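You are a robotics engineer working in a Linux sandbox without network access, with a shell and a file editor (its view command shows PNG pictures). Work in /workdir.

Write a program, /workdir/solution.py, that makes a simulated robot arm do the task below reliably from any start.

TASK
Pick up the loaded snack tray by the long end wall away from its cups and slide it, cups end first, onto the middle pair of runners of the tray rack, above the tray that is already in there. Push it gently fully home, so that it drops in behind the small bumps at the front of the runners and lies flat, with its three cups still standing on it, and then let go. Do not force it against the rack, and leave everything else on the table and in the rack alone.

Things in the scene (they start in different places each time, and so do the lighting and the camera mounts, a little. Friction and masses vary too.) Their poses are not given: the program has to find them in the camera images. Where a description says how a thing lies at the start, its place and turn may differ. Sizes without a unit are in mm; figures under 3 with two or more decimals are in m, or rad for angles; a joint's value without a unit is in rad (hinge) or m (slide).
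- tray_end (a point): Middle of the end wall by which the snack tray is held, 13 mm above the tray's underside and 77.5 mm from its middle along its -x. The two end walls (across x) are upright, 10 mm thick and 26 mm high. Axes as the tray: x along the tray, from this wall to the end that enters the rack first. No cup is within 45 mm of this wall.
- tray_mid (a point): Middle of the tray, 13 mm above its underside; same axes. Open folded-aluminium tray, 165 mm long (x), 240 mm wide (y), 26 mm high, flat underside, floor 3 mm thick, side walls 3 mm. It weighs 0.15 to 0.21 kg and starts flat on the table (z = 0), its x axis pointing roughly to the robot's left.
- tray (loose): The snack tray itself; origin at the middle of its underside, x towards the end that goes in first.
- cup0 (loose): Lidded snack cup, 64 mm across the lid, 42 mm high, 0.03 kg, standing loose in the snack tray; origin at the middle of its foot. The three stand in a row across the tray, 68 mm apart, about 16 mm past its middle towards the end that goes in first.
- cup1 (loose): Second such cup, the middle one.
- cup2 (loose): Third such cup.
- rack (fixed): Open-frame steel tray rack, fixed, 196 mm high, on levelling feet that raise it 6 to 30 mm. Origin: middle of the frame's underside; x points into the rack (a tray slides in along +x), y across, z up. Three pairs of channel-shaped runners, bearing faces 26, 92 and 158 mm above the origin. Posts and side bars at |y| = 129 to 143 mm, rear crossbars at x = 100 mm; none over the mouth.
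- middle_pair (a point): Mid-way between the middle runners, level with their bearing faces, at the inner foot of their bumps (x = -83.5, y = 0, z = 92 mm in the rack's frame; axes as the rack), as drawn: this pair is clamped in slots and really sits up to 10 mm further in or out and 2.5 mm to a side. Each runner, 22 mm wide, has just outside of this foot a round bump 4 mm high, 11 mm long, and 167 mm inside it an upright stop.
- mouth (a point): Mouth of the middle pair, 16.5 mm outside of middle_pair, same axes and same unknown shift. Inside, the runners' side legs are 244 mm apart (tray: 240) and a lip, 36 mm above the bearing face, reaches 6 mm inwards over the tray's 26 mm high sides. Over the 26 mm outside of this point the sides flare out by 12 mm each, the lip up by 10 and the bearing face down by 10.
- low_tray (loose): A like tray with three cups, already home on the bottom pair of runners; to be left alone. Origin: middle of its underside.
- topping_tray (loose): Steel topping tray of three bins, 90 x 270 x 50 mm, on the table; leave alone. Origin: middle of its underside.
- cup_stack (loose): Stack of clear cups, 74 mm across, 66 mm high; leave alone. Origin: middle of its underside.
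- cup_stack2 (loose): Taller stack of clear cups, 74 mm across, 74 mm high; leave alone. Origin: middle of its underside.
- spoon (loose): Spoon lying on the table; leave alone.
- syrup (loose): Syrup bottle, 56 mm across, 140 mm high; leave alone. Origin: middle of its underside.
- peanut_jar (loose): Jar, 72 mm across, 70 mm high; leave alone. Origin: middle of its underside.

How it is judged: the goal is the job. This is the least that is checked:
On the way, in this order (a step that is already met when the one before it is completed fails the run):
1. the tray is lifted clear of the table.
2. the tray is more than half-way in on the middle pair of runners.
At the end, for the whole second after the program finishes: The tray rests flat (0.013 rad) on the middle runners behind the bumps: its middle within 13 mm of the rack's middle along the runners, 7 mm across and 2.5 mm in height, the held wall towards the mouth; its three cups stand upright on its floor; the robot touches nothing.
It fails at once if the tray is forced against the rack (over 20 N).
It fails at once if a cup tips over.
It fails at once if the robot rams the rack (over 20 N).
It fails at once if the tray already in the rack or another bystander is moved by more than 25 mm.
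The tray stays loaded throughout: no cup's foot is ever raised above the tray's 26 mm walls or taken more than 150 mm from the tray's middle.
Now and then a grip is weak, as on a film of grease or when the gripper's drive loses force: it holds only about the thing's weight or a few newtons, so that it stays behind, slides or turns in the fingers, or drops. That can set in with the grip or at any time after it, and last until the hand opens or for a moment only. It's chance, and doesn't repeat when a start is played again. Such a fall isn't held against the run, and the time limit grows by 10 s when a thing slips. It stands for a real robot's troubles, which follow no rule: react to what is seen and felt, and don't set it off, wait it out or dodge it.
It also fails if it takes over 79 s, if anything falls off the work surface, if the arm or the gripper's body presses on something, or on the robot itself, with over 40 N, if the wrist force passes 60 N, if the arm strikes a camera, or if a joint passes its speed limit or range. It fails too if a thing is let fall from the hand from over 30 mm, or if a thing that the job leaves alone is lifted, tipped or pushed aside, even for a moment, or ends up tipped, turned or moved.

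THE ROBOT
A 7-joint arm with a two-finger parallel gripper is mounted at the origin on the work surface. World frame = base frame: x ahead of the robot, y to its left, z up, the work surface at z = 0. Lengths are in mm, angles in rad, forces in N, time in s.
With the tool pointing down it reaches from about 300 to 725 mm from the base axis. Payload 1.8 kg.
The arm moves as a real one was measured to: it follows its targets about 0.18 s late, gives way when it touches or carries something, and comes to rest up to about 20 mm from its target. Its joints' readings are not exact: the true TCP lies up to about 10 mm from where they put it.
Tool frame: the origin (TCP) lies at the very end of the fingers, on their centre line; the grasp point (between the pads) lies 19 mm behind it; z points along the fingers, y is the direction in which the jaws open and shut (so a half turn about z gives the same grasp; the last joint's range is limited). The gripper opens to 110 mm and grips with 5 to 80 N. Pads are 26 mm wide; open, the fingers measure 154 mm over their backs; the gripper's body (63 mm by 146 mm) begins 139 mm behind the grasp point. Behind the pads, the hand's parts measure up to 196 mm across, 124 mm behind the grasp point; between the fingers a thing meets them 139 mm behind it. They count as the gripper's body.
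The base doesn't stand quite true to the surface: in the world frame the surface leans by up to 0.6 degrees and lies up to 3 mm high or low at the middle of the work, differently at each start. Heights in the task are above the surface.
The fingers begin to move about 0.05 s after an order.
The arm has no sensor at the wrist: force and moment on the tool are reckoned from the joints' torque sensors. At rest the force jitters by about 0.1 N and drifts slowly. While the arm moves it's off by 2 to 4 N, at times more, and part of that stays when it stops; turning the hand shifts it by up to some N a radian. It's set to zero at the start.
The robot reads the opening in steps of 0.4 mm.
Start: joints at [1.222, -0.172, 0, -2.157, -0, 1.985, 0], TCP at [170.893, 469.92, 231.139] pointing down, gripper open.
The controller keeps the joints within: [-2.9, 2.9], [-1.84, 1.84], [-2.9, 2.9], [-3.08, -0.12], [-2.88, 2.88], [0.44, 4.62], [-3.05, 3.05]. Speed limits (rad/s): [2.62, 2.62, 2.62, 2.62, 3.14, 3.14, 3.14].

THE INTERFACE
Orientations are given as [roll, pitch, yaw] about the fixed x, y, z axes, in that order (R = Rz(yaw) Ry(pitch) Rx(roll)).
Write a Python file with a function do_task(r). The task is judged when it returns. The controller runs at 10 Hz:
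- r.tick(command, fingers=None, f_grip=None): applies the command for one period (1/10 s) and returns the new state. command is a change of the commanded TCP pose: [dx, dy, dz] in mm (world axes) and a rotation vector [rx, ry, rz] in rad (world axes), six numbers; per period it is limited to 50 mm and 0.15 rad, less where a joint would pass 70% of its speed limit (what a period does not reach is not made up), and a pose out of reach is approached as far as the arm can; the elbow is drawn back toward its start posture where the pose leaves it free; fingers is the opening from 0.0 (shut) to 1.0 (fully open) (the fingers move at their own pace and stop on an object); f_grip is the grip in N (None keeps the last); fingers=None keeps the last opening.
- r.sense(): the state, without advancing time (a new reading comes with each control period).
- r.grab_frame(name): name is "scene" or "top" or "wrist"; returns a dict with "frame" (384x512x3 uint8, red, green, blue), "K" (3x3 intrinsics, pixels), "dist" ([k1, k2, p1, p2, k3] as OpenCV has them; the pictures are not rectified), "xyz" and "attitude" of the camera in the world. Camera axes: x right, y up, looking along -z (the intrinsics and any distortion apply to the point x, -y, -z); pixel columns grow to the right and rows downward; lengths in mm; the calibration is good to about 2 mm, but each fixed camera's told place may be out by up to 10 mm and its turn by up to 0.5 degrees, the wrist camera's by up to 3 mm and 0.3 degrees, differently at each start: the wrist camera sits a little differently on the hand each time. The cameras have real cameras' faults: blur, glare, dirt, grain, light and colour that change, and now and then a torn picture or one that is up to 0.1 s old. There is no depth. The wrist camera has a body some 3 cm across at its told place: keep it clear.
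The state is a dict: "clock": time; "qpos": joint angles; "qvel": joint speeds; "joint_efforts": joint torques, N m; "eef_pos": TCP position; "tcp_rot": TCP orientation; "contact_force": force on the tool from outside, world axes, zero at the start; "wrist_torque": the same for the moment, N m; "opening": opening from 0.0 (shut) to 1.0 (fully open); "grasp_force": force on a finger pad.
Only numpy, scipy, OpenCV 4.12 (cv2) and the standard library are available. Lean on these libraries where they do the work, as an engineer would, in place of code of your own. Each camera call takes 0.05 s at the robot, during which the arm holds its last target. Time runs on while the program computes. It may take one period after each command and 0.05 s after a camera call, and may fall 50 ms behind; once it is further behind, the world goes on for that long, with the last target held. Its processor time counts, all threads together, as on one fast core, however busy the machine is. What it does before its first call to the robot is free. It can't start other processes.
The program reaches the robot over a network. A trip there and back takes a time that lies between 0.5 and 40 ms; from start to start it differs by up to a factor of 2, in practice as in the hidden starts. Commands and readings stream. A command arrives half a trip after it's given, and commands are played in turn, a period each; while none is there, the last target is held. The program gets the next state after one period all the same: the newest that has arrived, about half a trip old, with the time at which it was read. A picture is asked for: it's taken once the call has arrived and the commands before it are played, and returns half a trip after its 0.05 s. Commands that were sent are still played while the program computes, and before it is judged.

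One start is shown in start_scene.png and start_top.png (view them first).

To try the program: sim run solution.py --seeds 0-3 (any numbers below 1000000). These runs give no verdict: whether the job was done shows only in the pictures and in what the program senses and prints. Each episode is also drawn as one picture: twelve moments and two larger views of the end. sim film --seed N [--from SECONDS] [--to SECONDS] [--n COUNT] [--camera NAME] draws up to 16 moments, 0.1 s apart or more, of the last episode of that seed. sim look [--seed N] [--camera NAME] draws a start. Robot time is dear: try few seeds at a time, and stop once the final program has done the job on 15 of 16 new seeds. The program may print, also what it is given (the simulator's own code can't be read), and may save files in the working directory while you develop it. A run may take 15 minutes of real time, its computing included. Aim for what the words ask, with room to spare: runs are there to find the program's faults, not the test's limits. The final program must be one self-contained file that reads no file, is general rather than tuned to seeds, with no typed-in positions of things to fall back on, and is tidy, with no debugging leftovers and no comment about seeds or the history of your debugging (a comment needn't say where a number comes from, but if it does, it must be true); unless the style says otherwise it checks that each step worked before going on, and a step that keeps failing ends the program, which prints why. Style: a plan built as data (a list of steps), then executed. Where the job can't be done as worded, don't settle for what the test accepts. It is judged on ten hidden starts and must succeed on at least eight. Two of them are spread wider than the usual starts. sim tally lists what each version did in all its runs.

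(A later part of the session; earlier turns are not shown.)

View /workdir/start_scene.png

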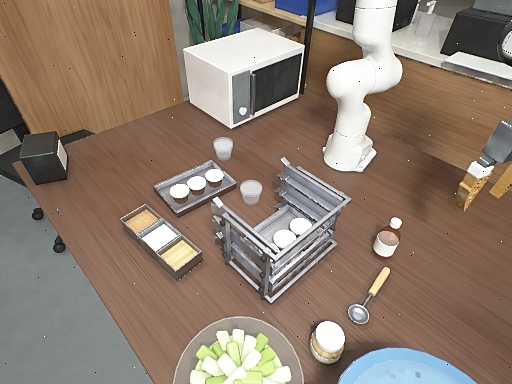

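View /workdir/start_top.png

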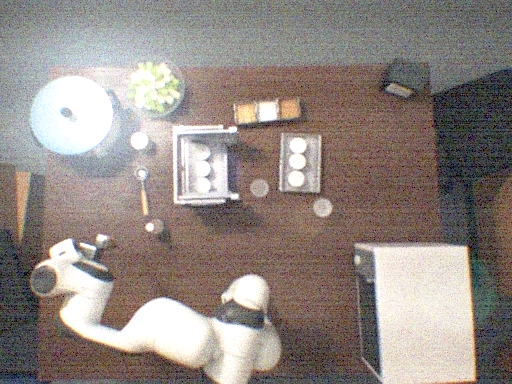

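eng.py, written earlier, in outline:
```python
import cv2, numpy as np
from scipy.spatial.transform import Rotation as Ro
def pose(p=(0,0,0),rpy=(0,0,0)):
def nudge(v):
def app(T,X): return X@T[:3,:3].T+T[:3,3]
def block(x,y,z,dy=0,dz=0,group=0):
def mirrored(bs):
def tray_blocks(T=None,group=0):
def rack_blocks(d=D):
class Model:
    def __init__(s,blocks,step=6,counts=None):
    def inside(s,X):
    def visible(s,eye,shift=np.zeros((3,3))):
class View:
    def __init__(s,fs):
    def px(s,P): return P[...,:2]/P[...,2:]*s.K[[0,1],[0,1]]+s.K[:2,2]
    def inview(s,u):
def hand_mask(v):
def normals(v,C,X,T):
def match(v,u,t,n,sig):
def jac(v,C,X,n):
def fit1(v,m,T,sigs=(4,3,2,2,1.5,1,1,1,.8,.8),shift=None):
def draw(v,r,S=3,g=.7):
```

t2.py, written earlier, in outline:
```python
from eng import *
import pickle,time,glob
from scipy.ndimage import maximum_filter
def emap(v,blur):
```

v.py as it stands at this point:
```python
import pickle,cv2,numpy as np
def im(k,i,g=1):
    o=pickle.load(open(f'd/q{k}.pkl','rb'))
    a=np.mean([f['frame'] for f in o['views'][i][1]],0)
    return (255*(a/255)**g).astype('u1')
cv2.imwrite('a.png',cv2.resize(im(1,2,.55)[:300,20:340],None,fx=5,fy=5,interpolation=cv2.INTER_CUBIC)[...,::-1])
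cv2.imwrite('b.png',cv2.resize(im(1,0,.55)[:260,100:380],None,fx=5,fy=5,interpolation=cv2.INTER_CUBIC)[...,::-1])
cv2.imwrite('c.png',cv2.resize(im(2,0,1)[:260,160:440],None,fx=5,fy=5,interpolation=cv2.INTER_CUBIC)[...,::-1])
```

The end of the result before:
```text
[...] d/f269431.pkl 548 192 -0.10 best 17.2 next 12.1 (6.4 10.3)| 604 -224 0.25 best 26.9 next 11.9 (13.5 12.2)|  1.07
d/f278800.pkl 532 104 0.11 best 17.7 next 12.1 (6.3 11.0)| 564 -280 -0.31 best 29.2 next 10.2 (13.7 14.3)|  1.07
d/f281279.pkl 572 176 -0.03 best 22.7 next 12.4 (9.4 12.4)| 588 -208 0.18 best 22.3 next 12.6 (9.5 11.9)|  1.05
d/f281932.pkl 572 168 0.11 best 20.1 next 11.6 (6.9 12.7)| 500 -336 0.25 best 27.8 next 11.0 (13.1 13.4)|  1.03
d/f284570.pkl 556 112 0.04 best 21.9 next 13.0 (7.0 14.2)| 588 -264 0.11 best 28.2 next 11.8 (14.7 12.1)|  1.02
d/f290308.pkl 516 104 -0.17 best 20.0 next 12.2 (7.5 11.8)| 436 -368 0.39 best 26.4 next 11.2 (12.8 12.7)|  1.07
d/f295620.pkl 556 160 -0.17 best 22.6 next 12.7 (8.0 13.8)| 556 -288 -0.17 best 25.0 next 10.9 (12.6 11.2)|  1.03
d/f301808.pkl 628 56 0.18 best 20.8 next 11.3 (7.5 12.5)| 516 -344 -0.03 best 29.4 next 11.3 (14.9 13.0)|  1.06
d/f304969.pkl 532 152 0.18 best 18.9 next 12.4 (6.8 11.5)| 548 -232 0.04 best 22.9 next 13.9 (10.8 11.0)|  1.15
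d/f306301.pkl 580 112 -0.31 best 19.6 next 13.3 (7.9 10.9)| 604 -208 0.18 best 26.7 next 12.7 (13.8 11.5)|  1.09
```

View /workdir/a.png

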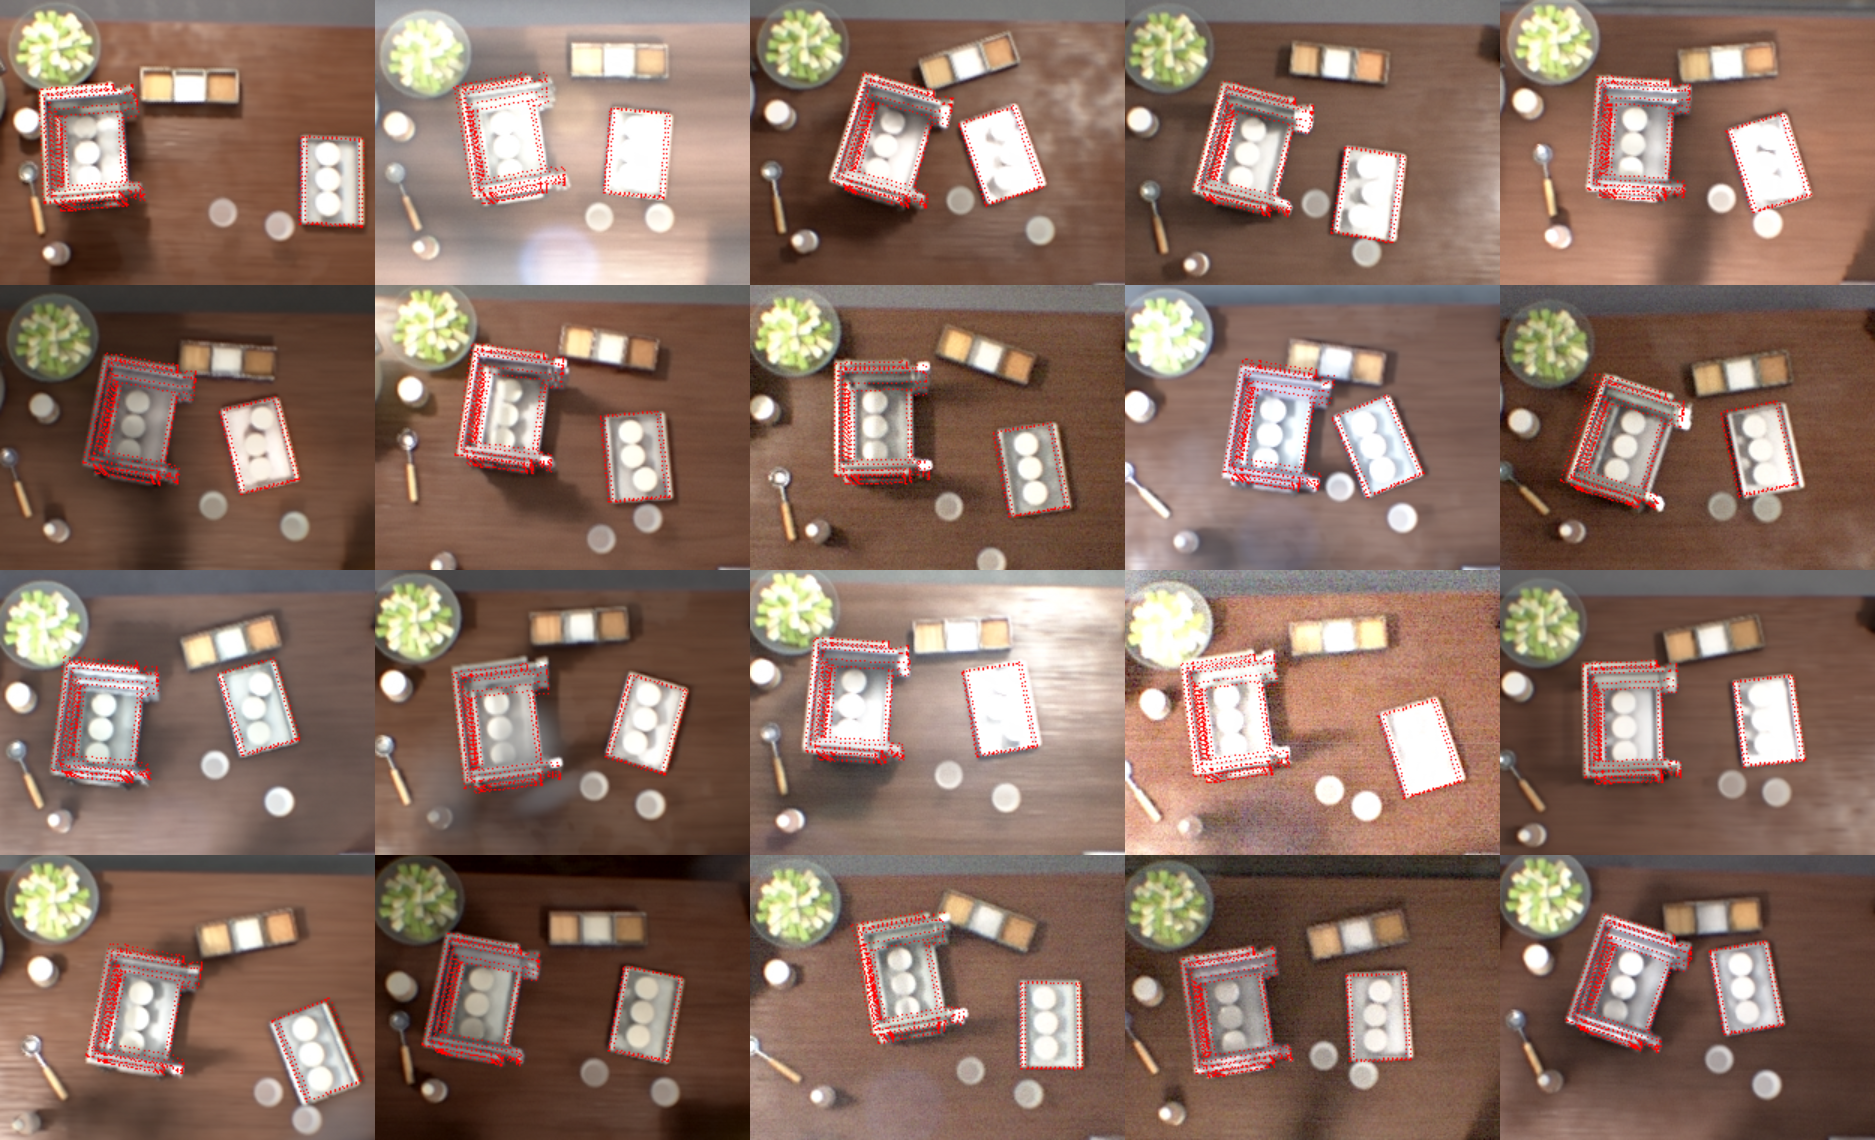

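```bash
cd /workdir; cat > t3.py <<'E'
from eng import *
import pickle
np.set_printoptions(precision=1,suppress=True,linewidth=170)
DH=[(0,333,0),(0,0,-90),(0,316,90),(82.5,0,90),(-82.5,384,-90),(0,0,90),(88,0,90)]
def frames(q):
    T=np.eye(4);o=[]
    for (a,d,al),th in zip(DH,q):
        T=T@pose((a,0,0),(np.radians(al),0,0))@pose((0,0,d),(0,0,th));o.append(T)
    return o
if __name__=='__main__':
  o=pickle.load(open('d/q1.pkl','rb'))
  for i in (0,50,100):
    s=o['log'][i][2];print(inv(frames(s['qpos'])[-1])@pose(s['eef_pos'],s['tcp_rot']))
  for p,q,s in o['log'][:90]:
    print(round(s['clock'],2),p,s['eef_pos']-p,1000*(Ro.from_euler('xyz',s['tcp_rot'])*Ro.from_quat(q).inv()).as_rotvec(),s['contact_force'],s['qvel']*100)
E
python3 t3.py
cat > probe3.py <<'E'
import sys;sys.path.insert(0,'/workdir')
import pickle
from t2 import *
mr=Model(rack_blocks());mt=Model(tray_blocks())
def do_task(r):
    s=r.sense(); log=[]; out={'views':[],'log':log}
    o=out['fixed']={n:[r.grab_frame(n) for i in range(3)] for n in ['scene','top']}
    dx=np.arange(-200,201,8);dy=np.arange(-480,481,8);dyaw=np.arange(-.8,.81,.07)
    vs=[View(o['top']),View(o['scene'])];gs=[emap(vs[0],1),emap(vs[1],1.3)];Ts=[]
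    for m,z in((mr,18),(mt,0)):
        T0=pose((540,0,z),(0,0,np.pi/2));S=[scores(v,g,m,T0,dx,dy,[0],dyaw,200)[...,0] for v,g in zip(vs,gs)]
        S=[s/s.std() for s in S];tot=sum(maximum_filter(s,(1,3,3)) for s in S)+.1*S[0]
        xx,yy=np.meshgrid(dx+540,dy,indexing='ij')
        if Ts: tot[:,np.hypot(xx-Ts[0][0,3],yy-Ts[0][1,3])<200]=0
        a,i,j=np.unravel_index(tot.argmax(),tot.shape)
        Ts.append(pose((dx[i],dy[j],0))@T0@pose(rpy=(0,0,dyaw[a])))
    out['Ts']=Ts;s=r.sense()
    st={'p':s['eef_pos'].copy(),'R':Ro.from_euler('xyz',s['tcp_rot'])}
    def go(G,T,settle=5,f=None):
        p=G[:3,3];R=Ro.from_matrix(G[:3,:3]);p0=st['p'];R0=st['R'];w=(R*R0.inv()).as_rotvec()
        n=int(T*10);a0=0
        for i in range(n+settle):
            t=min(1,(i+1)/n);a=t*t*(3-2*t)
            s=r.tick(np.r_[(p-p0)*(a-a0),w*(a-a0)],fingers=f);a0=a
            log.append((p0+(p-p0)*a,(Ro.from_rotvec(w*a)*R0).as_quat(),s))
        st['p']=p;st['R']=R
    def shot():
        out['views'].append((r.sense(),[r.grab_frame('wrist') for i in range(3)]))
    def H(p,tilt=0,yaw=0): return pose(p,(0,-tilt,0))@pose(rpy=(np.pi,0,-np.pi/2+yaw))
    go(pose([300,350,380],[np.pi,0,.8]),1.,0)
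    go(Ts[0]@H((-20,30,380)),1.5);shot()
    go(Ts[0]@H((-90,0,260),.2,1.2),1.5);shot()
    go(Ts[0]@H((-190,30,300),.45),1.5);shot()
    go(Ts[0]@H((-130,20,270)),1.2);shot()
    go(Ts[1]@H((-20,20,260)),1.5);shot()
    go(Ts[1]@H((-77,0,110)),1.2,f=.4);shot()
    pickle.dump(out,open(f"/workdir/d/r{int(o['top'][0]['xyz'][0]*1000)}.pkl",'wb'))
E
sim run probe3.py --seeds 0-5
cat > v.py <<'E'
import pickle,cv2,numpy as np,glob
rows=[]
for fn in sorted(glob.glob('d/r[0-9]*.pkl')):
    o=pickle.load(open(fn,'rb'))
    rows.append(np.vstack([v[1][0]['frame'] for v in o['views']]))
cv2.imwrite('a.png',cv2.resize(np.hstack(rows),None,fx=.65,fy=.65,interpolation=cv2.INTER_AREA)[...,::-1])
E
python3 v.py
```

View /workdir/a.png

```text
[[  1.    0.    0.    0. ]
 [ -0.    1.   -0.   -0. ]
 [  0.    0.    1.  348.3]
 [  0.    0.    0.    1. ]]
[[  1.    0.   -0.   -0. ]
 [ -0.    1.   -0.   -0. ]
 [  0.    0.    1.  348.3]
 [  0.    0.    0.    1. ]]
[[  1.    0.    0.    0. ]
 [ -0.    1.   -0.   -0. ]
 [ -0.    0.    1.  348.3]
 [  0.    0.    0.    1. ]]
0.49 [172.6 468.5 231.9] [-1.6  1.5 -1.9] [-0.   0.   5.4] [-0.  -0.  -0.1] [-0.1 -0.  -0.   0.1 -0.   0.2 -0.1]
0.59 [177.2 464.2 237.2] [-6.3  5.8 -7.3] [-0.1  0.1 20.5] [-0.1  0.  -0. ] [-0.1  0.1  0.   0.1  0.   0.  -0.1]
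0.69 [184.3 457.5 245.6] [-12.8  12.3 -15.6] [-0.1  0.2 42.6] [-0.8  0.4 -0.3] [-1.7 -0.1 -1.8  0.1 -0.   0.1 -0.1]
0.79 [193.6 448.9 256.3] [-18.4  19.7 -25.3] [ 1.8  0.1 65.1] [-1.5  1.7 -1. ] [-6.2 -4.6 -5.9  0.1 -0.  -0.9 -0. ]
0.89 [204.4 438.9 268.9] [-22.   25.6 -33.6] [ 3.6  0.9 83.1] [-0.6  2.  -1.1] [-11.3 -11.4 -10.1   5.1   0.1 -17.1   1.3]
0.99 [216.4 427.8 282.8] [-24.1  28.8 -38.5] [ 3.4  3.6 94.8] [-0.1  2.  -0.9] [-15.2 -17.9 -12.9  10.6  -0.  -29.1   3.4]
1.09 [229.  416.  297.5] [-25.3  30.6 -40.1] [  5.    6.4 101.8] [ 0.   0.7 -0.7] [-17.9 -22.  -14.   14.8  -0.2 -35.6   5.6]
1.19 [241.9 404.  312.5] [-25.9  31.2 -39.6] [  7.7   7.8 105.5] [-0.5  1.2 -0. ] [-19.3 -22.8 -14.2  17.8  -3.  -38.3   7.7]
1.29 [254.6 392.2 327.2] [-25.6  30.6 -38. ] [ 10.2   7.2 106.3] [-0.5  1.1  0.6] [-20.1 -20.9 -13.8  20.9  -4.5 -39.    8.8]
1.39 [266.5 381.1 341.1] [-24.7  29.1 -35.8] [ 12.4   6.1 104.2] [-0.2  0.1  0.7] [-20.7 -16.9 -13.2  23.6  -4.5 -38.    8.7]
1.49 [277.4 371.  353.7] [-23.   26.8 -33. ] [14.2  4.9 99. ] [-0.4  0.   0.6] [-20.5 -12.  -12.1  26.1  -4.1 -36.3   8.2]
1.59 [286.6 362.5 364.4] [-20.4  23.8 -29.6] [15.7  3.9 90.7] [ 0.   0.6 -1.2] [-19.7  -7.4 -10.7  27.5  -3.6 -33.2   7.1]
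1.69 [293.7 355.8 372.7] [-16.8  20.3 -25.2] [17.   2.9 79.2] [-0.1  0.2  0.1] [-18.4  -3.4  -8.7  27.2  -2.5 -29.    5.9]
1.79 [298.4 351.5 378.1] [-12.1  16.1 -19.8] [18.1  2.2 64.6] [-1.6  0.6 -0.3] [-16.4  -0.2  -5.8  24.6  -1.7 -23.8   4.7]
1.89 [300. 350. 380.] [ -6.6  11.2 -13.3] [19.3  1.4 46.8] [-0.2 -0.5  0.4] [-13.4  -0.2  -2.6  18.4  -0.4 -16.8   3.3]
1.99 [301.5 347.9 380. ] [-3.6  9.2 -7.5] [20.7  0.4 38.9] [-0.4  0.3  1.2] [-9.   0.1 -0.  10.7 -0.  -9.2  2. ]
2.09 [305.8 342.1 380. ] [-5.5 13.  -4.7] [21.5 -0.6 49.7] [-0.9  0.2 -0.7] [-5.   0.1  0.1  3.4  0.2 -2.9  3.7]
2.19 [312.6 333.  380. ] [-10.4  20.2  -4.4] [21.  -0.6 69.8] [-1.7  0.6 -1.5] [-7.6  0.   0.2 -0.1 -0.4 -1.6  7.2]
2.29 [321.5 321.  380. ] [-15.4  27.9  -4.6] [18.6 -0.7 91.5] [-1.8  2.  -0.4] [-15.5  -0.1  -0.    0.   -2.2  -2.3   9.1]
2.39 [332.1 306.6 380. ] [-18.7  34.7  -4.8] [ 15.3  -1.4 111.2] [-1.2  2.  -0.3] [-20.9  -0.2  -4.   -0.   -3.3  -2.4  10.4]
2.49 [344.1 290.4 380. ] [-20.5  40.1  -4.8] [ 12.6  -1.7 127.4] [-2.3  1.8 -0.5] [-24.1  -1.2  -9.9   0.1  -4.1  -2.7  11.2]
2.59 [357.1 272.7 380. ] [-21.   43.5  -4.4] [ 11.2  -1.9 139.7] [-1.7  1.8 -0.9] [-27.4  -2.7 -13.5   0.2  -4.8  -2.9  12.4]
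2.69 [370.9 254.1 380. ] [-21.   45.4  -3.6] [ 10.9  -2.4 148.5] [-1.4  1.2  0.2] [-30.4  -3.3 -15.1   0.   -5.   -2.4  13.8]
2.79 [385. 235. 380.] [-20.8  46.   -2.8] [ 11.3  -3.4 154.1] [-2.   1.9 -0.7] [-32.5  -2.7 -16.   -0.   -5.1  -0.9  15.4]
2.89 [399.1 215.9 380. ] [-20.7  45.5  -2.4] [ 11.9  -4.5 156.4] [-2.9  0.7  0.3] [-33.9  -1.3 -16.    0.1  -4.8   0.   16. ]
2.99 [412.9 197.3 380. ] [-21.1  43.8  -2.7] [ 11.9  -4.3 155.7] [-1.7  0.2 -0.6] [-34.3  -0.  -15.7   0.   -4.3   0.   16.4]
3.09 [425.9 179.6 380. ] [-22.   40.7  -3.3] [ 12.2  -3.5 151.8] [-2.7  1.  -1.4] [-34.3  -0.2 -15.    0.2  -3.4   0.2  16.4]
3.19 [437.9 163.4 380. ] [-23.4  36.6  -3.9] [ 13.2  -2.5 144.7] [-2.5 -0.1 -0.3] [-33.3   0.1 -13.8   0.3  -2.3   0.1  16. ]
3.29 [448.5 149.  380. ] [-24.5  31.9  -4. ] [ 15.   -2.  134.3] [-2.8 -0.   0.1] [-31.8   3.5 -12.1   4.8  -0.7  -0.1  14.8]
3.39 [457.4 137.  380. ] [-23.9  26.9  -3.6] [ 16.6  -2.6 120.2] [-3.  -0.2  0.3] [-30.    9.   -9.6  10.1  -0.1   0.   13.1]
3.49 [464.2 127.9 380. ] [-21.3  21.2  -3.3] [ 16.2  -3.5 102.8] [-2.   0.4 -1.6] [-27.3  12.9  -6.3  13.   -0.    0.   11.3]
3.59 [468.5 122.1 380. ] [-17.1  14.7  -3.3] [13.8 -4.1 81.9] [-2.2  0.8 -0.6] [-24.1  14.6  -2.7  13.5  -0.    0.1   9.2]
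3.69 [470. 120. 380.] [-11.5   7.3  -3.7] [10.2 -4.3 57.5] [-3.1  0.2 -1.1] [-19.5  13.5  -0.   11.9  -0.    0.2   6.3]
3.79 [470. 120. 380.] [-6.3  1.1 -4.2] [ 6.8 -4.1 37.1] [-3.3  1.4 -0.8] [-11.7  10.2  -0.2   8.6   0.1   0.2   2.8]
3.89 [470. 120. 380.] [-3.2 -2.2 -4.6] [ 4.5 -3.8 27. ] [-3.3  0.9  0.6] [-7.3  5.9  2.1  4.9  0.1  0.   0.7]
3.99 [470. 120. 380.] [-1.8 -3.3 -4.7] [ 2.2 -4.  23.3] [-3.6  0.8  0.4] [-8.5  2.5  7.8  2.   0.1 -0.   0.9]
4.09 [470. 120. 380.] [-1.5 -3.1 -4.5] [-0.2 -5.  22.4] [-3.7  1.6 -0.4] [-9.2  0.5 10.   0.3 -0.   0.1  0.7]
4.19 [470. 120. 380.] [-1.6 -2.8 -4.2] [-2.3 -6.3 22.5] [-3.6  1.2 -0.2] [-9.4 -0.   9.6 -0.  -0.1  0.1 -0.3]
4.29 [470. 120. 380.] [-1.6 -2.9 -3.9] [-4.3 -7.4 22.1] [-3.8  1.5 -0.4] [-9.5  0.   8.9 -0.  -0.1 -0.   0.1]
4.39 [470. 120. 380.] [-1.5 -3.4 -3.6] [-6.1 -8.4 20.9] [-4.3  1.4 -0.8] [-9.1  0.1  8.  -0.2 -0.  -0.1 -0. ]
4.49 [470. 120. 380.] [-1.4 -3.9 -3.5] [-7.4 -9.  19.4] [-4.   0.8 -1. ] [-9.   0.2  7.8 -0.1  1.  -0.1  0.1]
4.8 [470.4 119.2 377.6] [-1.7 -3.4 -1.2] [-8.6 -9.  16.3] [-3.9  1.2 -0.7] [-1.1  0.2  0.8 -0.   0.3 -0.1  0.1]
4.9 [471.5 117.  371.1] [-2.8 -1.4  5.1] [-8.8 -8.5 15.5] [-4.2  0.9 -0. ] [-4.7  1.1  3.4  0.   0.7  0.2 -0.1]
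5.0 [473.1 113.8 361.2] [-4.1  1.1 14.1] [-9.9 -6.8 13. ] [-4.3  0.3  0.1] [-7.7  3.6  4.3 -0.   0.8  0.1  0.1]
5.1 [475.2 109.6 348.9] [-5.9  3.1 23.5] [-12.6  -1.5   8. ] [-3.   1.6  1.6] [-9.4  5.2  3.1 -5.9  0.3  2.9  0.1]
5.2 [477.5 105.  334.9] [-6.7  4.7 30.5] [-15.    2.6   1. ] [-2.9  1.6  2. ] [-10.6   4.1   1.4 -19.7  -0.1  21.6   0. ]
5.3 [480. 100. 320.] [-6.   6.1 33.9] [-16.1   3.7  -6.4] [-3.7  0.9  1.6] [-11.3   4.1  -0.1 -30.    0.1  32.6  -4.1]
5.4 [482.5  95.  305.1] [-5.3  6.6 34.3] [-17.    5.   -9.8] [-2.7  0.3  2. ] [-12.9   4.5  -0.1 -34.5   0.   37.2  -8.8]
5.5 [484.8  90.4 291.1] [-4.8  6.3 32.5] [-17.9   6.7 -11.1] [-3.2  0.5  0.3] [-13.4   5.1  -0.  -35.3   0.1  38.5 -10.7]
5.6 [486.9  86.2 278.8] [-4.4  5.2 29.2] [-18.7   8.2 -11.5] [-5.   1.5  0.2] [-13.    5.5   0.  -33.2   0.   37.2 -10.7]
5.7 [488.5  83.  268.9] [-4.1  3.5 24.5] [-19.3   9.5 -11.6] [-3.4  0.2  0.7] [-11.8   5.7   0.  -29.2   0.5  33.6 -10. ]
5.8 [489.6  80.8 262.4] [-3.8  1.4 18.3] [-19.3  10.8 -11.7] [-2.8 -0.2 -0.1] [-10.    5.4  -0.2 -23.9   1.   28.1  -8.9]
5.9 [490.  80. 260.] [-3.2 -1.4 10.4] [-19.1  12.2 -11.9] [-3.7  1.4 -0.1] [ -8.8   4.6   1.1 -17.4   1.   20.7  -7.1]
6.0 [490.  80. 260.] [-2.9 -3.8  3.6] [-19.   13.8 -12.2] [-4.6  0.2  0. ] [-8.2  2.8  3.5 -9.8  1.3 11.1 -4.3]
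6.1 [490.  80. 260.] [-3.1 -4.8  0.5] [-19.   15.  -12.4] [-2.9  0.8  0.1] [-7.   0.4  6.1 -3.4  1.3  3.1 -1.6]
6.2 [490.  80. 260.] [-3.3 -4.6  0.1] [-18.9  15.  -12.2] [-3.7  1.   0.6] [-6.4 -0.   6.8  0.2  1.4  0.7 -0.3]
6.3 [490.  80. 260.] [-3.2 -4.1  0.3] [-18.8  14.3 -11.9] [-3.9  1.1  0.1] [-6.1  0.3  6.6 -0.   1.3  0.3 -0.3]
6.4 [490.  80. 260.] [-3.2 -3.7  0.4] [-18.8  14.  -11.7] [-4.4  0.9  0.2] [-5.7 -0.1  6.1  0.   1.2 -0.  -0.6]
6.5 [490.  80. 260.] [-3.2 -3.6  0.5] [-18.8  13.9 -11.6] [-3.9  0.9  0.2] [-5.7  0.1  5.4 -0.1  1.  -0.1 -0.9]
6.6 [490.  80. 260.] [-3.2 -3.6  0.6] [-18.7  13.7 -11.6] [-3.6  1.1  0. ] [-5.7  0.   5.1 -0.1  1.1  0.1 -1. ]
6.7 [490.  80. 260.] [-3.2 -3.7  0.7] [-18.6  13.6 -11.7] [-3.8  1.   0.2] [-5.6  0.1  5.   0.2  1.  -0.1 -1. ]
7.0 [490.   77.6 260.2] [-3.2 -1.4  0.6] [-26.4  13.5 -11.7] [-3.4  1.3  0.2] [-0.7  0.1  0.6  0.1  0.4  0.2 -0.4]
7.1 [490.   71.1 260.7] [-3.2  5.   0.1] [-45.8  14.  -11.1] [-3.7  1.3  0.1] [-4.   0.1  0.1 -0.1  5.   0.2 -6.3]
7.2 [490.   61.2 261.6] [-2.9 13.7 -0.7] [-69.4  15.6  -9.1] [-3.8  1.3  0.1] [-13.6  -0.   -0.    0.1  14.    0.9 -20.3]
7.3 [490.   48.9 262.6] [-2.1 21.8 -1.8] [-91.5  18.1  -6.4] [-3.9  2.2 -0.4] [-18.7  -0.1  -9.5  -0.3  23.8   1.1 -37.7]
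7.4 [490.   34.9 263.8] [-1.  27.  -3.1] [-107.6   21.7   -4.3] [-2.8  2.3 -0.1] [-20.3  -0.1 -24.   -0.5  32.3  -0.  -54.6]
7.5 [490.  20. 265.] [ 0.7 28.4 -4.3] [-116.7   23.3   -3.6] [-3.2  2.3  0.2] [-23.1  -0.1 -33.6  -0.6  38.6  -0.  -67.9]
7.6 [490.    5.1 266.2] [ 2.6 26.9 -5. ] [-119.2   19.9   -4.6] [-2.6  1.5 -1.1] [-25.2  -0.  -38.   -0.6  43.    0.  -74.4]
7.7 [490.   -8.9 267.4] [ 4.6 23.5 -4.9] [-116.3   10.4   -7.5] [-2.4  0.7 -0.2] [-25.5   0.1 -37.9  -0.8  44.4  -0.1 -75. ]
7.8 [490.  -21.2 268.4] [ 5.4 19.3 -4.3] [-108.5   -1.5  -11.5] [-2.5  0.1 -0.2] [-25.5   0.2 -34.6   0.1  43.2  -9.9 -70.8]
7.9 [490.  -31.1 269.3] [ 2.7 14.9 -4.1] [-94.2  -7.3 -14.2] [-2.9 -0.3 -0.7] [-25.3   2.7 -29.   -0.1  39.9 -16.4 -63.7]
8.0 [490.  -37.6 269.8] [-1.1  9.8 -4.7] [-73.9  -9.8 -15.9] [-2.6 -0.5 -0.7] [-24.    7.4 -21.4   3.5  34.3 -18.6 -53.1]
8.1 [490. -40. 270.] [-3.5  3.2 -5. ] [-48.9 -10.8 -17. ] [-3.4 -0.7 -0.6] [-21.7  11.5 -11.4   8.8  26.1 -16.9 -38.9]
8.2 [490. -40. 270.] [-3.9 -2.9 -5. ] [-28.7 -11.4 -17.7] [-3.1 -0.2 -1. ] [-17.9  11.5   0.    9.3  15.4 -10.2 -21.4]
8.3 [490. -40. 270.] [-3.  -5.6 -5.2] [-19.9 -11.  -18. ] [-3.8 -0.7 -0.8] [-5.4  8.   0.   6.6  6.9 -4.3 -7.3]
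8.4 [490. -40. 270.] [-1.9 -5.6 -5.5] [-17.3 -10.1 -17.5] [-3.7 -0.3 -0.9] [-5.4  4.5  6.9  3.7  3.  -1.2 -0.7]
8.5 [490. -40. 270.] [-1.  -4.2 -5.6] [-17.3  -9.4 -15.8] [-3.6 -0.2 -0.6] [-8.2  2.1 11.1  1.5  1.8 -0.7 -0. ]
8.6 [490. -40. 270.] [-0.6 -2.9 -5.5] [-17.8  -9.1 -14. ] [-3.9  0.  -0.8] [-9.5  0.7 11.2  0.8  1.2 -0.5 -0.1]
8.7 [490. -40. 270.] [-0.5 -2.4 -5.3] [-18.2  -9.  -13.7] [-4.1 -0.3 -0.7] [-10.4   0.2  10.1   0.2   1.   -0.7  -0.1]
8.8 [490. -40. 270.] [-0.7 -2.5 -5.2] [-18.3  -8.8 -14.2] [-4.1 -0.  -0.9] [-10.4  -0.1   9.3   0.1   1.3  -0.7  -0.9]
8.9 [490. -40. 270.] [-0.8 -2.8 -5. ] [-18.3  -8.9 -14.7] [-4.1 -0.1 -0.3] [-10.1   0.2   8.9   0.1   1.1  -0.7  -1.1]
9.2 [489.7 -42.4 270.4] [-0.7 -0.8 -5.4] [-13.4  -8.9 -15.1] [-3.9 -0.2 -0.7] [-1.1  0.4  1.2  0.   0.1 -0.1 -0.1]
9.3 [489.  -49.2 271.5] [ 0.1  5.8 -6.5] [  0.5  -9.1 -15.2] [-3.9  0.4 -0.8] [-5.6  0.2  4.7  0.7  0.1 -0.2 -0.6]
9.4 [487.9 -59.8 273.1] [ 1.6 15.  -7.5] [ 21.4 -10.7 -16.2] [-4.1  0.7 -1.5] [-10.1   0.5   6.5   2.8   0.1  -0.7  -1.7]
9.5 [486.5 -73.3 275.3] [ 3.6 24.8 -8.1] [ 45.9 -14.  -18. ] [-2.7  0.4 -0.9] [-12.7  -0.    6.1   5.9  -8.8  -1.8  -2. ]
9.6 [484.8 -89.3 277.8] [ 4.9 31.5 -9. ] [ 62.5 -15.8 -18.5] [-2.7  1.5 -1.1] [-14.2  -0.1   5.    9.5 -22.1  -2.7  -0.9]
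9.7 [ 483.  -106.9  280.6] [ 5.7 35.7 -9.9] [ 72.9 -16.6 -18.5] [-2.8  1.5 -0.7] [-15.7  -0.    4.2  11.5 -29.6  -2.6  -1.1]
9.8 [ 481.  -125.5  283.5] [  6.3  38.1 -10.5] [ 79.6 -17.3 -18.4] [-4.3  0.2 -0.8] [-16.3   0.1   3.8  12.3 -33.9  -1.7  -1.3]
9.9 [ 479.  -144.5  286.5] [  6.7  39.2 -10.9] [ 83.3 -18.1 -18.2] [-4.   1.4 -1.2] [-16.6   0.1   3.8  12.4 -36.5  -0.2  -1.9]
10.0 [ 477.  -163.1  289.4] [  6.7  39.1 -10.9] [ 84.3 -18.4 -17.9] [-2.6  0.9 -1. ] [-16.9  -0.    3.9  12.  -37.5   0.1  -2.4]
seed 0: ran (16.59 s, 1.0 s of it while the program computed)
  peaks (forces smoothed over 0.04 s; joint_speed as a share of its limit): {'wrist_N': 2.21, 'joint_speed': 0.48}
seed 1: ran (16.22 s, 0.91 s of it while the program computed)
  peaks (forces smoothed over 0.04 s; joint_speed as a share of its limit): {'wrist_N': 2.18, 'joint_speed': 0.47}
seed 2: ran (16.67 s, 1.0 s of it while the program computed)
  peaks (forces smoothed over 0.04 s; joint_speed as a share of its limit): {'wrist_N': 2.19, 'joint_speed': 0.47}
seed 3: ran (16.66 s, 1.02 s of it while the program computed)
  peaks (forces smoothed over 0.04 s; joint_speed as a share of its limit): {'wrist_N': 2.19, 'joint_speed': 0.47}
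seed 4: ran (16.5 s, 1.02 s of it while the program computed)
  peaks (forces smoothed over 0.04 s; joint_speed as a share of its limit): {'wrist_N': 2.23, 'joint_speed': 0.47}
seed 5: ran (16.63 s, 1.04 s of it while the program computed)
  peaks (forces smoothed over 0.04 s; joint_speed as a share of its limit): {'wrist_N': 2.2, 'joint_speed': 0.48}
seed 0 drawn, picture: /workdir/pics/film_31_0.png
seed 1 drawn, picture: /workdir/pics/film_31_1.png
seed 2 drawn, picture: /workdir/pics/film_31_2.png
seed 3 drawn, picture: /workdir/pics/film_31_3.png
seed 4 drawn, picture: /workdir/pics/film_31_4.png
seed 5 drawn, picture: /workdir/pics/film_31_5.png
6 run
```

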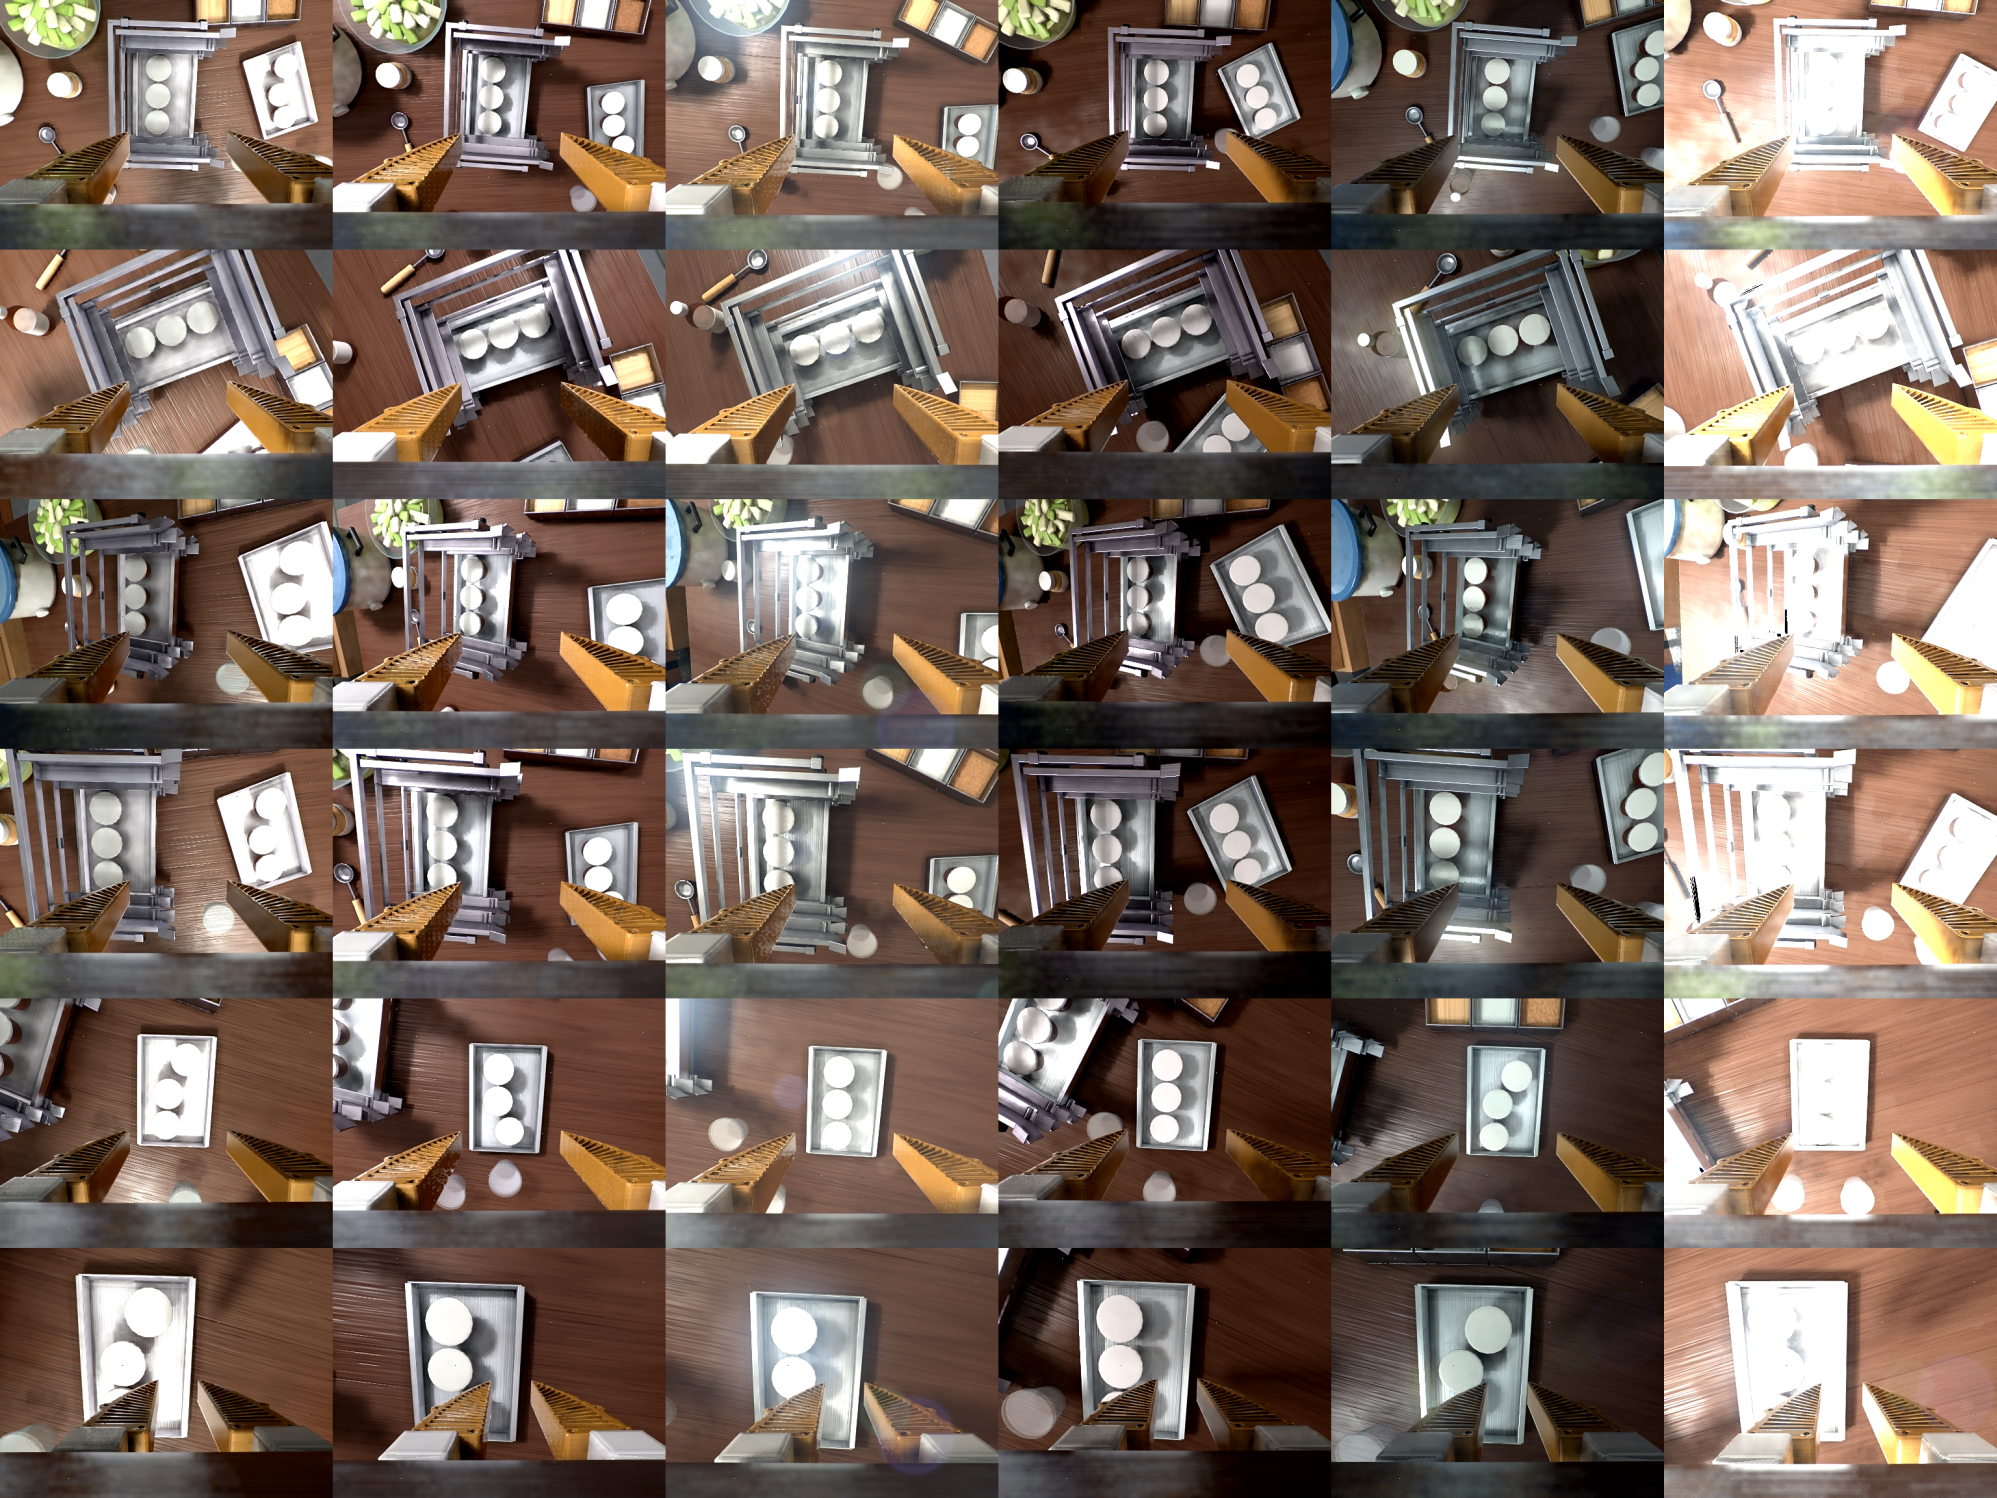

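```bash
cd /workdir; cat > t4.py <<'E'
from t2 import *
import eng
d=dict(D);d.update(kx0=83.5,kx1=86.,xr=86.,kz1=16.)
m=Model(rack_blocks(d));data=[]
for fn in sorted(glob.glob('d/r[0-9]*.pkl')):
    o=pickle.load(open(fn,'rb'));T=o['Ts'][0]
    for i in range(4):
        v=View(o['views'][i][1]);hand_mask(v)
        if i==0:T,s=grid(v,m,T,np.arange(-24,25,3),np.arange(-24,25,3),np.arange(-15,16,6),np.arange(-.08,.081,.02),1.2)
        T,s=grid(v,m,T,np.arange(-10,11,2),np.arange(-10,11,2),np.arange(-12,13,3),np.arange(-.02,.021,.01),1.)
        T,sh,r=fit1(v,m,T,(2,2,1.5,1,1,1,.8,.8));data.append([v,T,sh,fn,i])
        T=pose(T[:3,3],(0,0,np.arctan2(T[1,0],T[0,0])))
keys=[k for k in d if k not in('py','xf','lipy','bbz')]
for it in range(8):
    m=Model(rack_blocks(d),4);dX=[]
    for k in keys:
        dd=dict(d);dd[k]+=.01;dX.append((Model(rack_blocks(dd),counts=m.counts).X-m.X)/.01)
    dX=np.array(dX);H=np.eye(len(keys))*.3;b=np.zeros(len(keys));ws=[]
    for e in data:
        v,T,sh=e[:3];sg=1.3 if it<4 else .9
        T,sh,r=fit1(v,m,T,(1.5,1.5,sg,sg),sh);e[1:3]=T,sh
        B=np.einsum('ni,kni->nk',r['J'],dX[:,r['idx']]);A=r['A'];w=r['w'][:,None]
        AA=A.T@(A*w)+np.diag([1e-3]*3+[300]*3+[.1,.5,1,1]);AB=A.T@(B*w)
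        H+=B.T@(B*w)-AB.T@np.linalg.solve(AA,AB);b+=B.T@(w[:,0]*r['e'])-AB.T@np.linalg.solve(AA,A.T@(w[:,0]*r['e']));ws.append(w.mean())
    x=np.linalg.solve(H,b)
    for k,y in zip(keys,x):d[k]+=1.5*y
    print(it,np.mean(ws),abs(x).max())
sd=np.sqrt(np.diag(inv(H)))
print({k:(round(d[k],1),round(s,1)) for k,s in zip(keys,sd.tolist()) for d in [{a:float(b) for a,b in d.items()}]})
for v,T,sh,fn,i in data:print(fn,i,T[:3,3],Ro.from_matrix(T[:3,:3]).as_euler('xyz',degrees=True),sh[1:,:2].ravel())
pickle.dump((d,[e[1:] for e in data]),open('d/cal.pkl','wb'))
for nm,j in(('a',1),('b',18)):
    v,T,sh=data[j][:3];cv2.imwrite(nm+'.png',draw(v,fit1(v,m,T,(1,),sh)[2],4)[:1200,200:1900])
E
time python3 t4.py
```

View /workdir/a.png

```text
0 0.3487179474478636 1.4833341868968026
1 0.37409331733640316 0.5624440935676747
2 0.3827935634276891 0.6287471045666079
3 0.3868743937288091 1.299360601886956
4 0.3345553781246715 0.1980563576926774
5 0.33555254743342017 0.19126965705334795
6 0.3250252220787658 0.24265712011969573
7 0.33551379817313504 0.3196496680666477
Traceback (most recent call last):
  File "/workdir/t4.py", line 29, in <module>
    print({k:(round(d[k],1),round(s,1)) for k,s in zip(keys,sd.tolist()) for d in [{a:float(b) for a,b in d.items()}]})
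                                                                                                          ^
UnboundLocalError: cannot access local variable 'd' where it is not associated with a value

real	0m46.859s
user	1m15.673s
sys	0m0.418s
```

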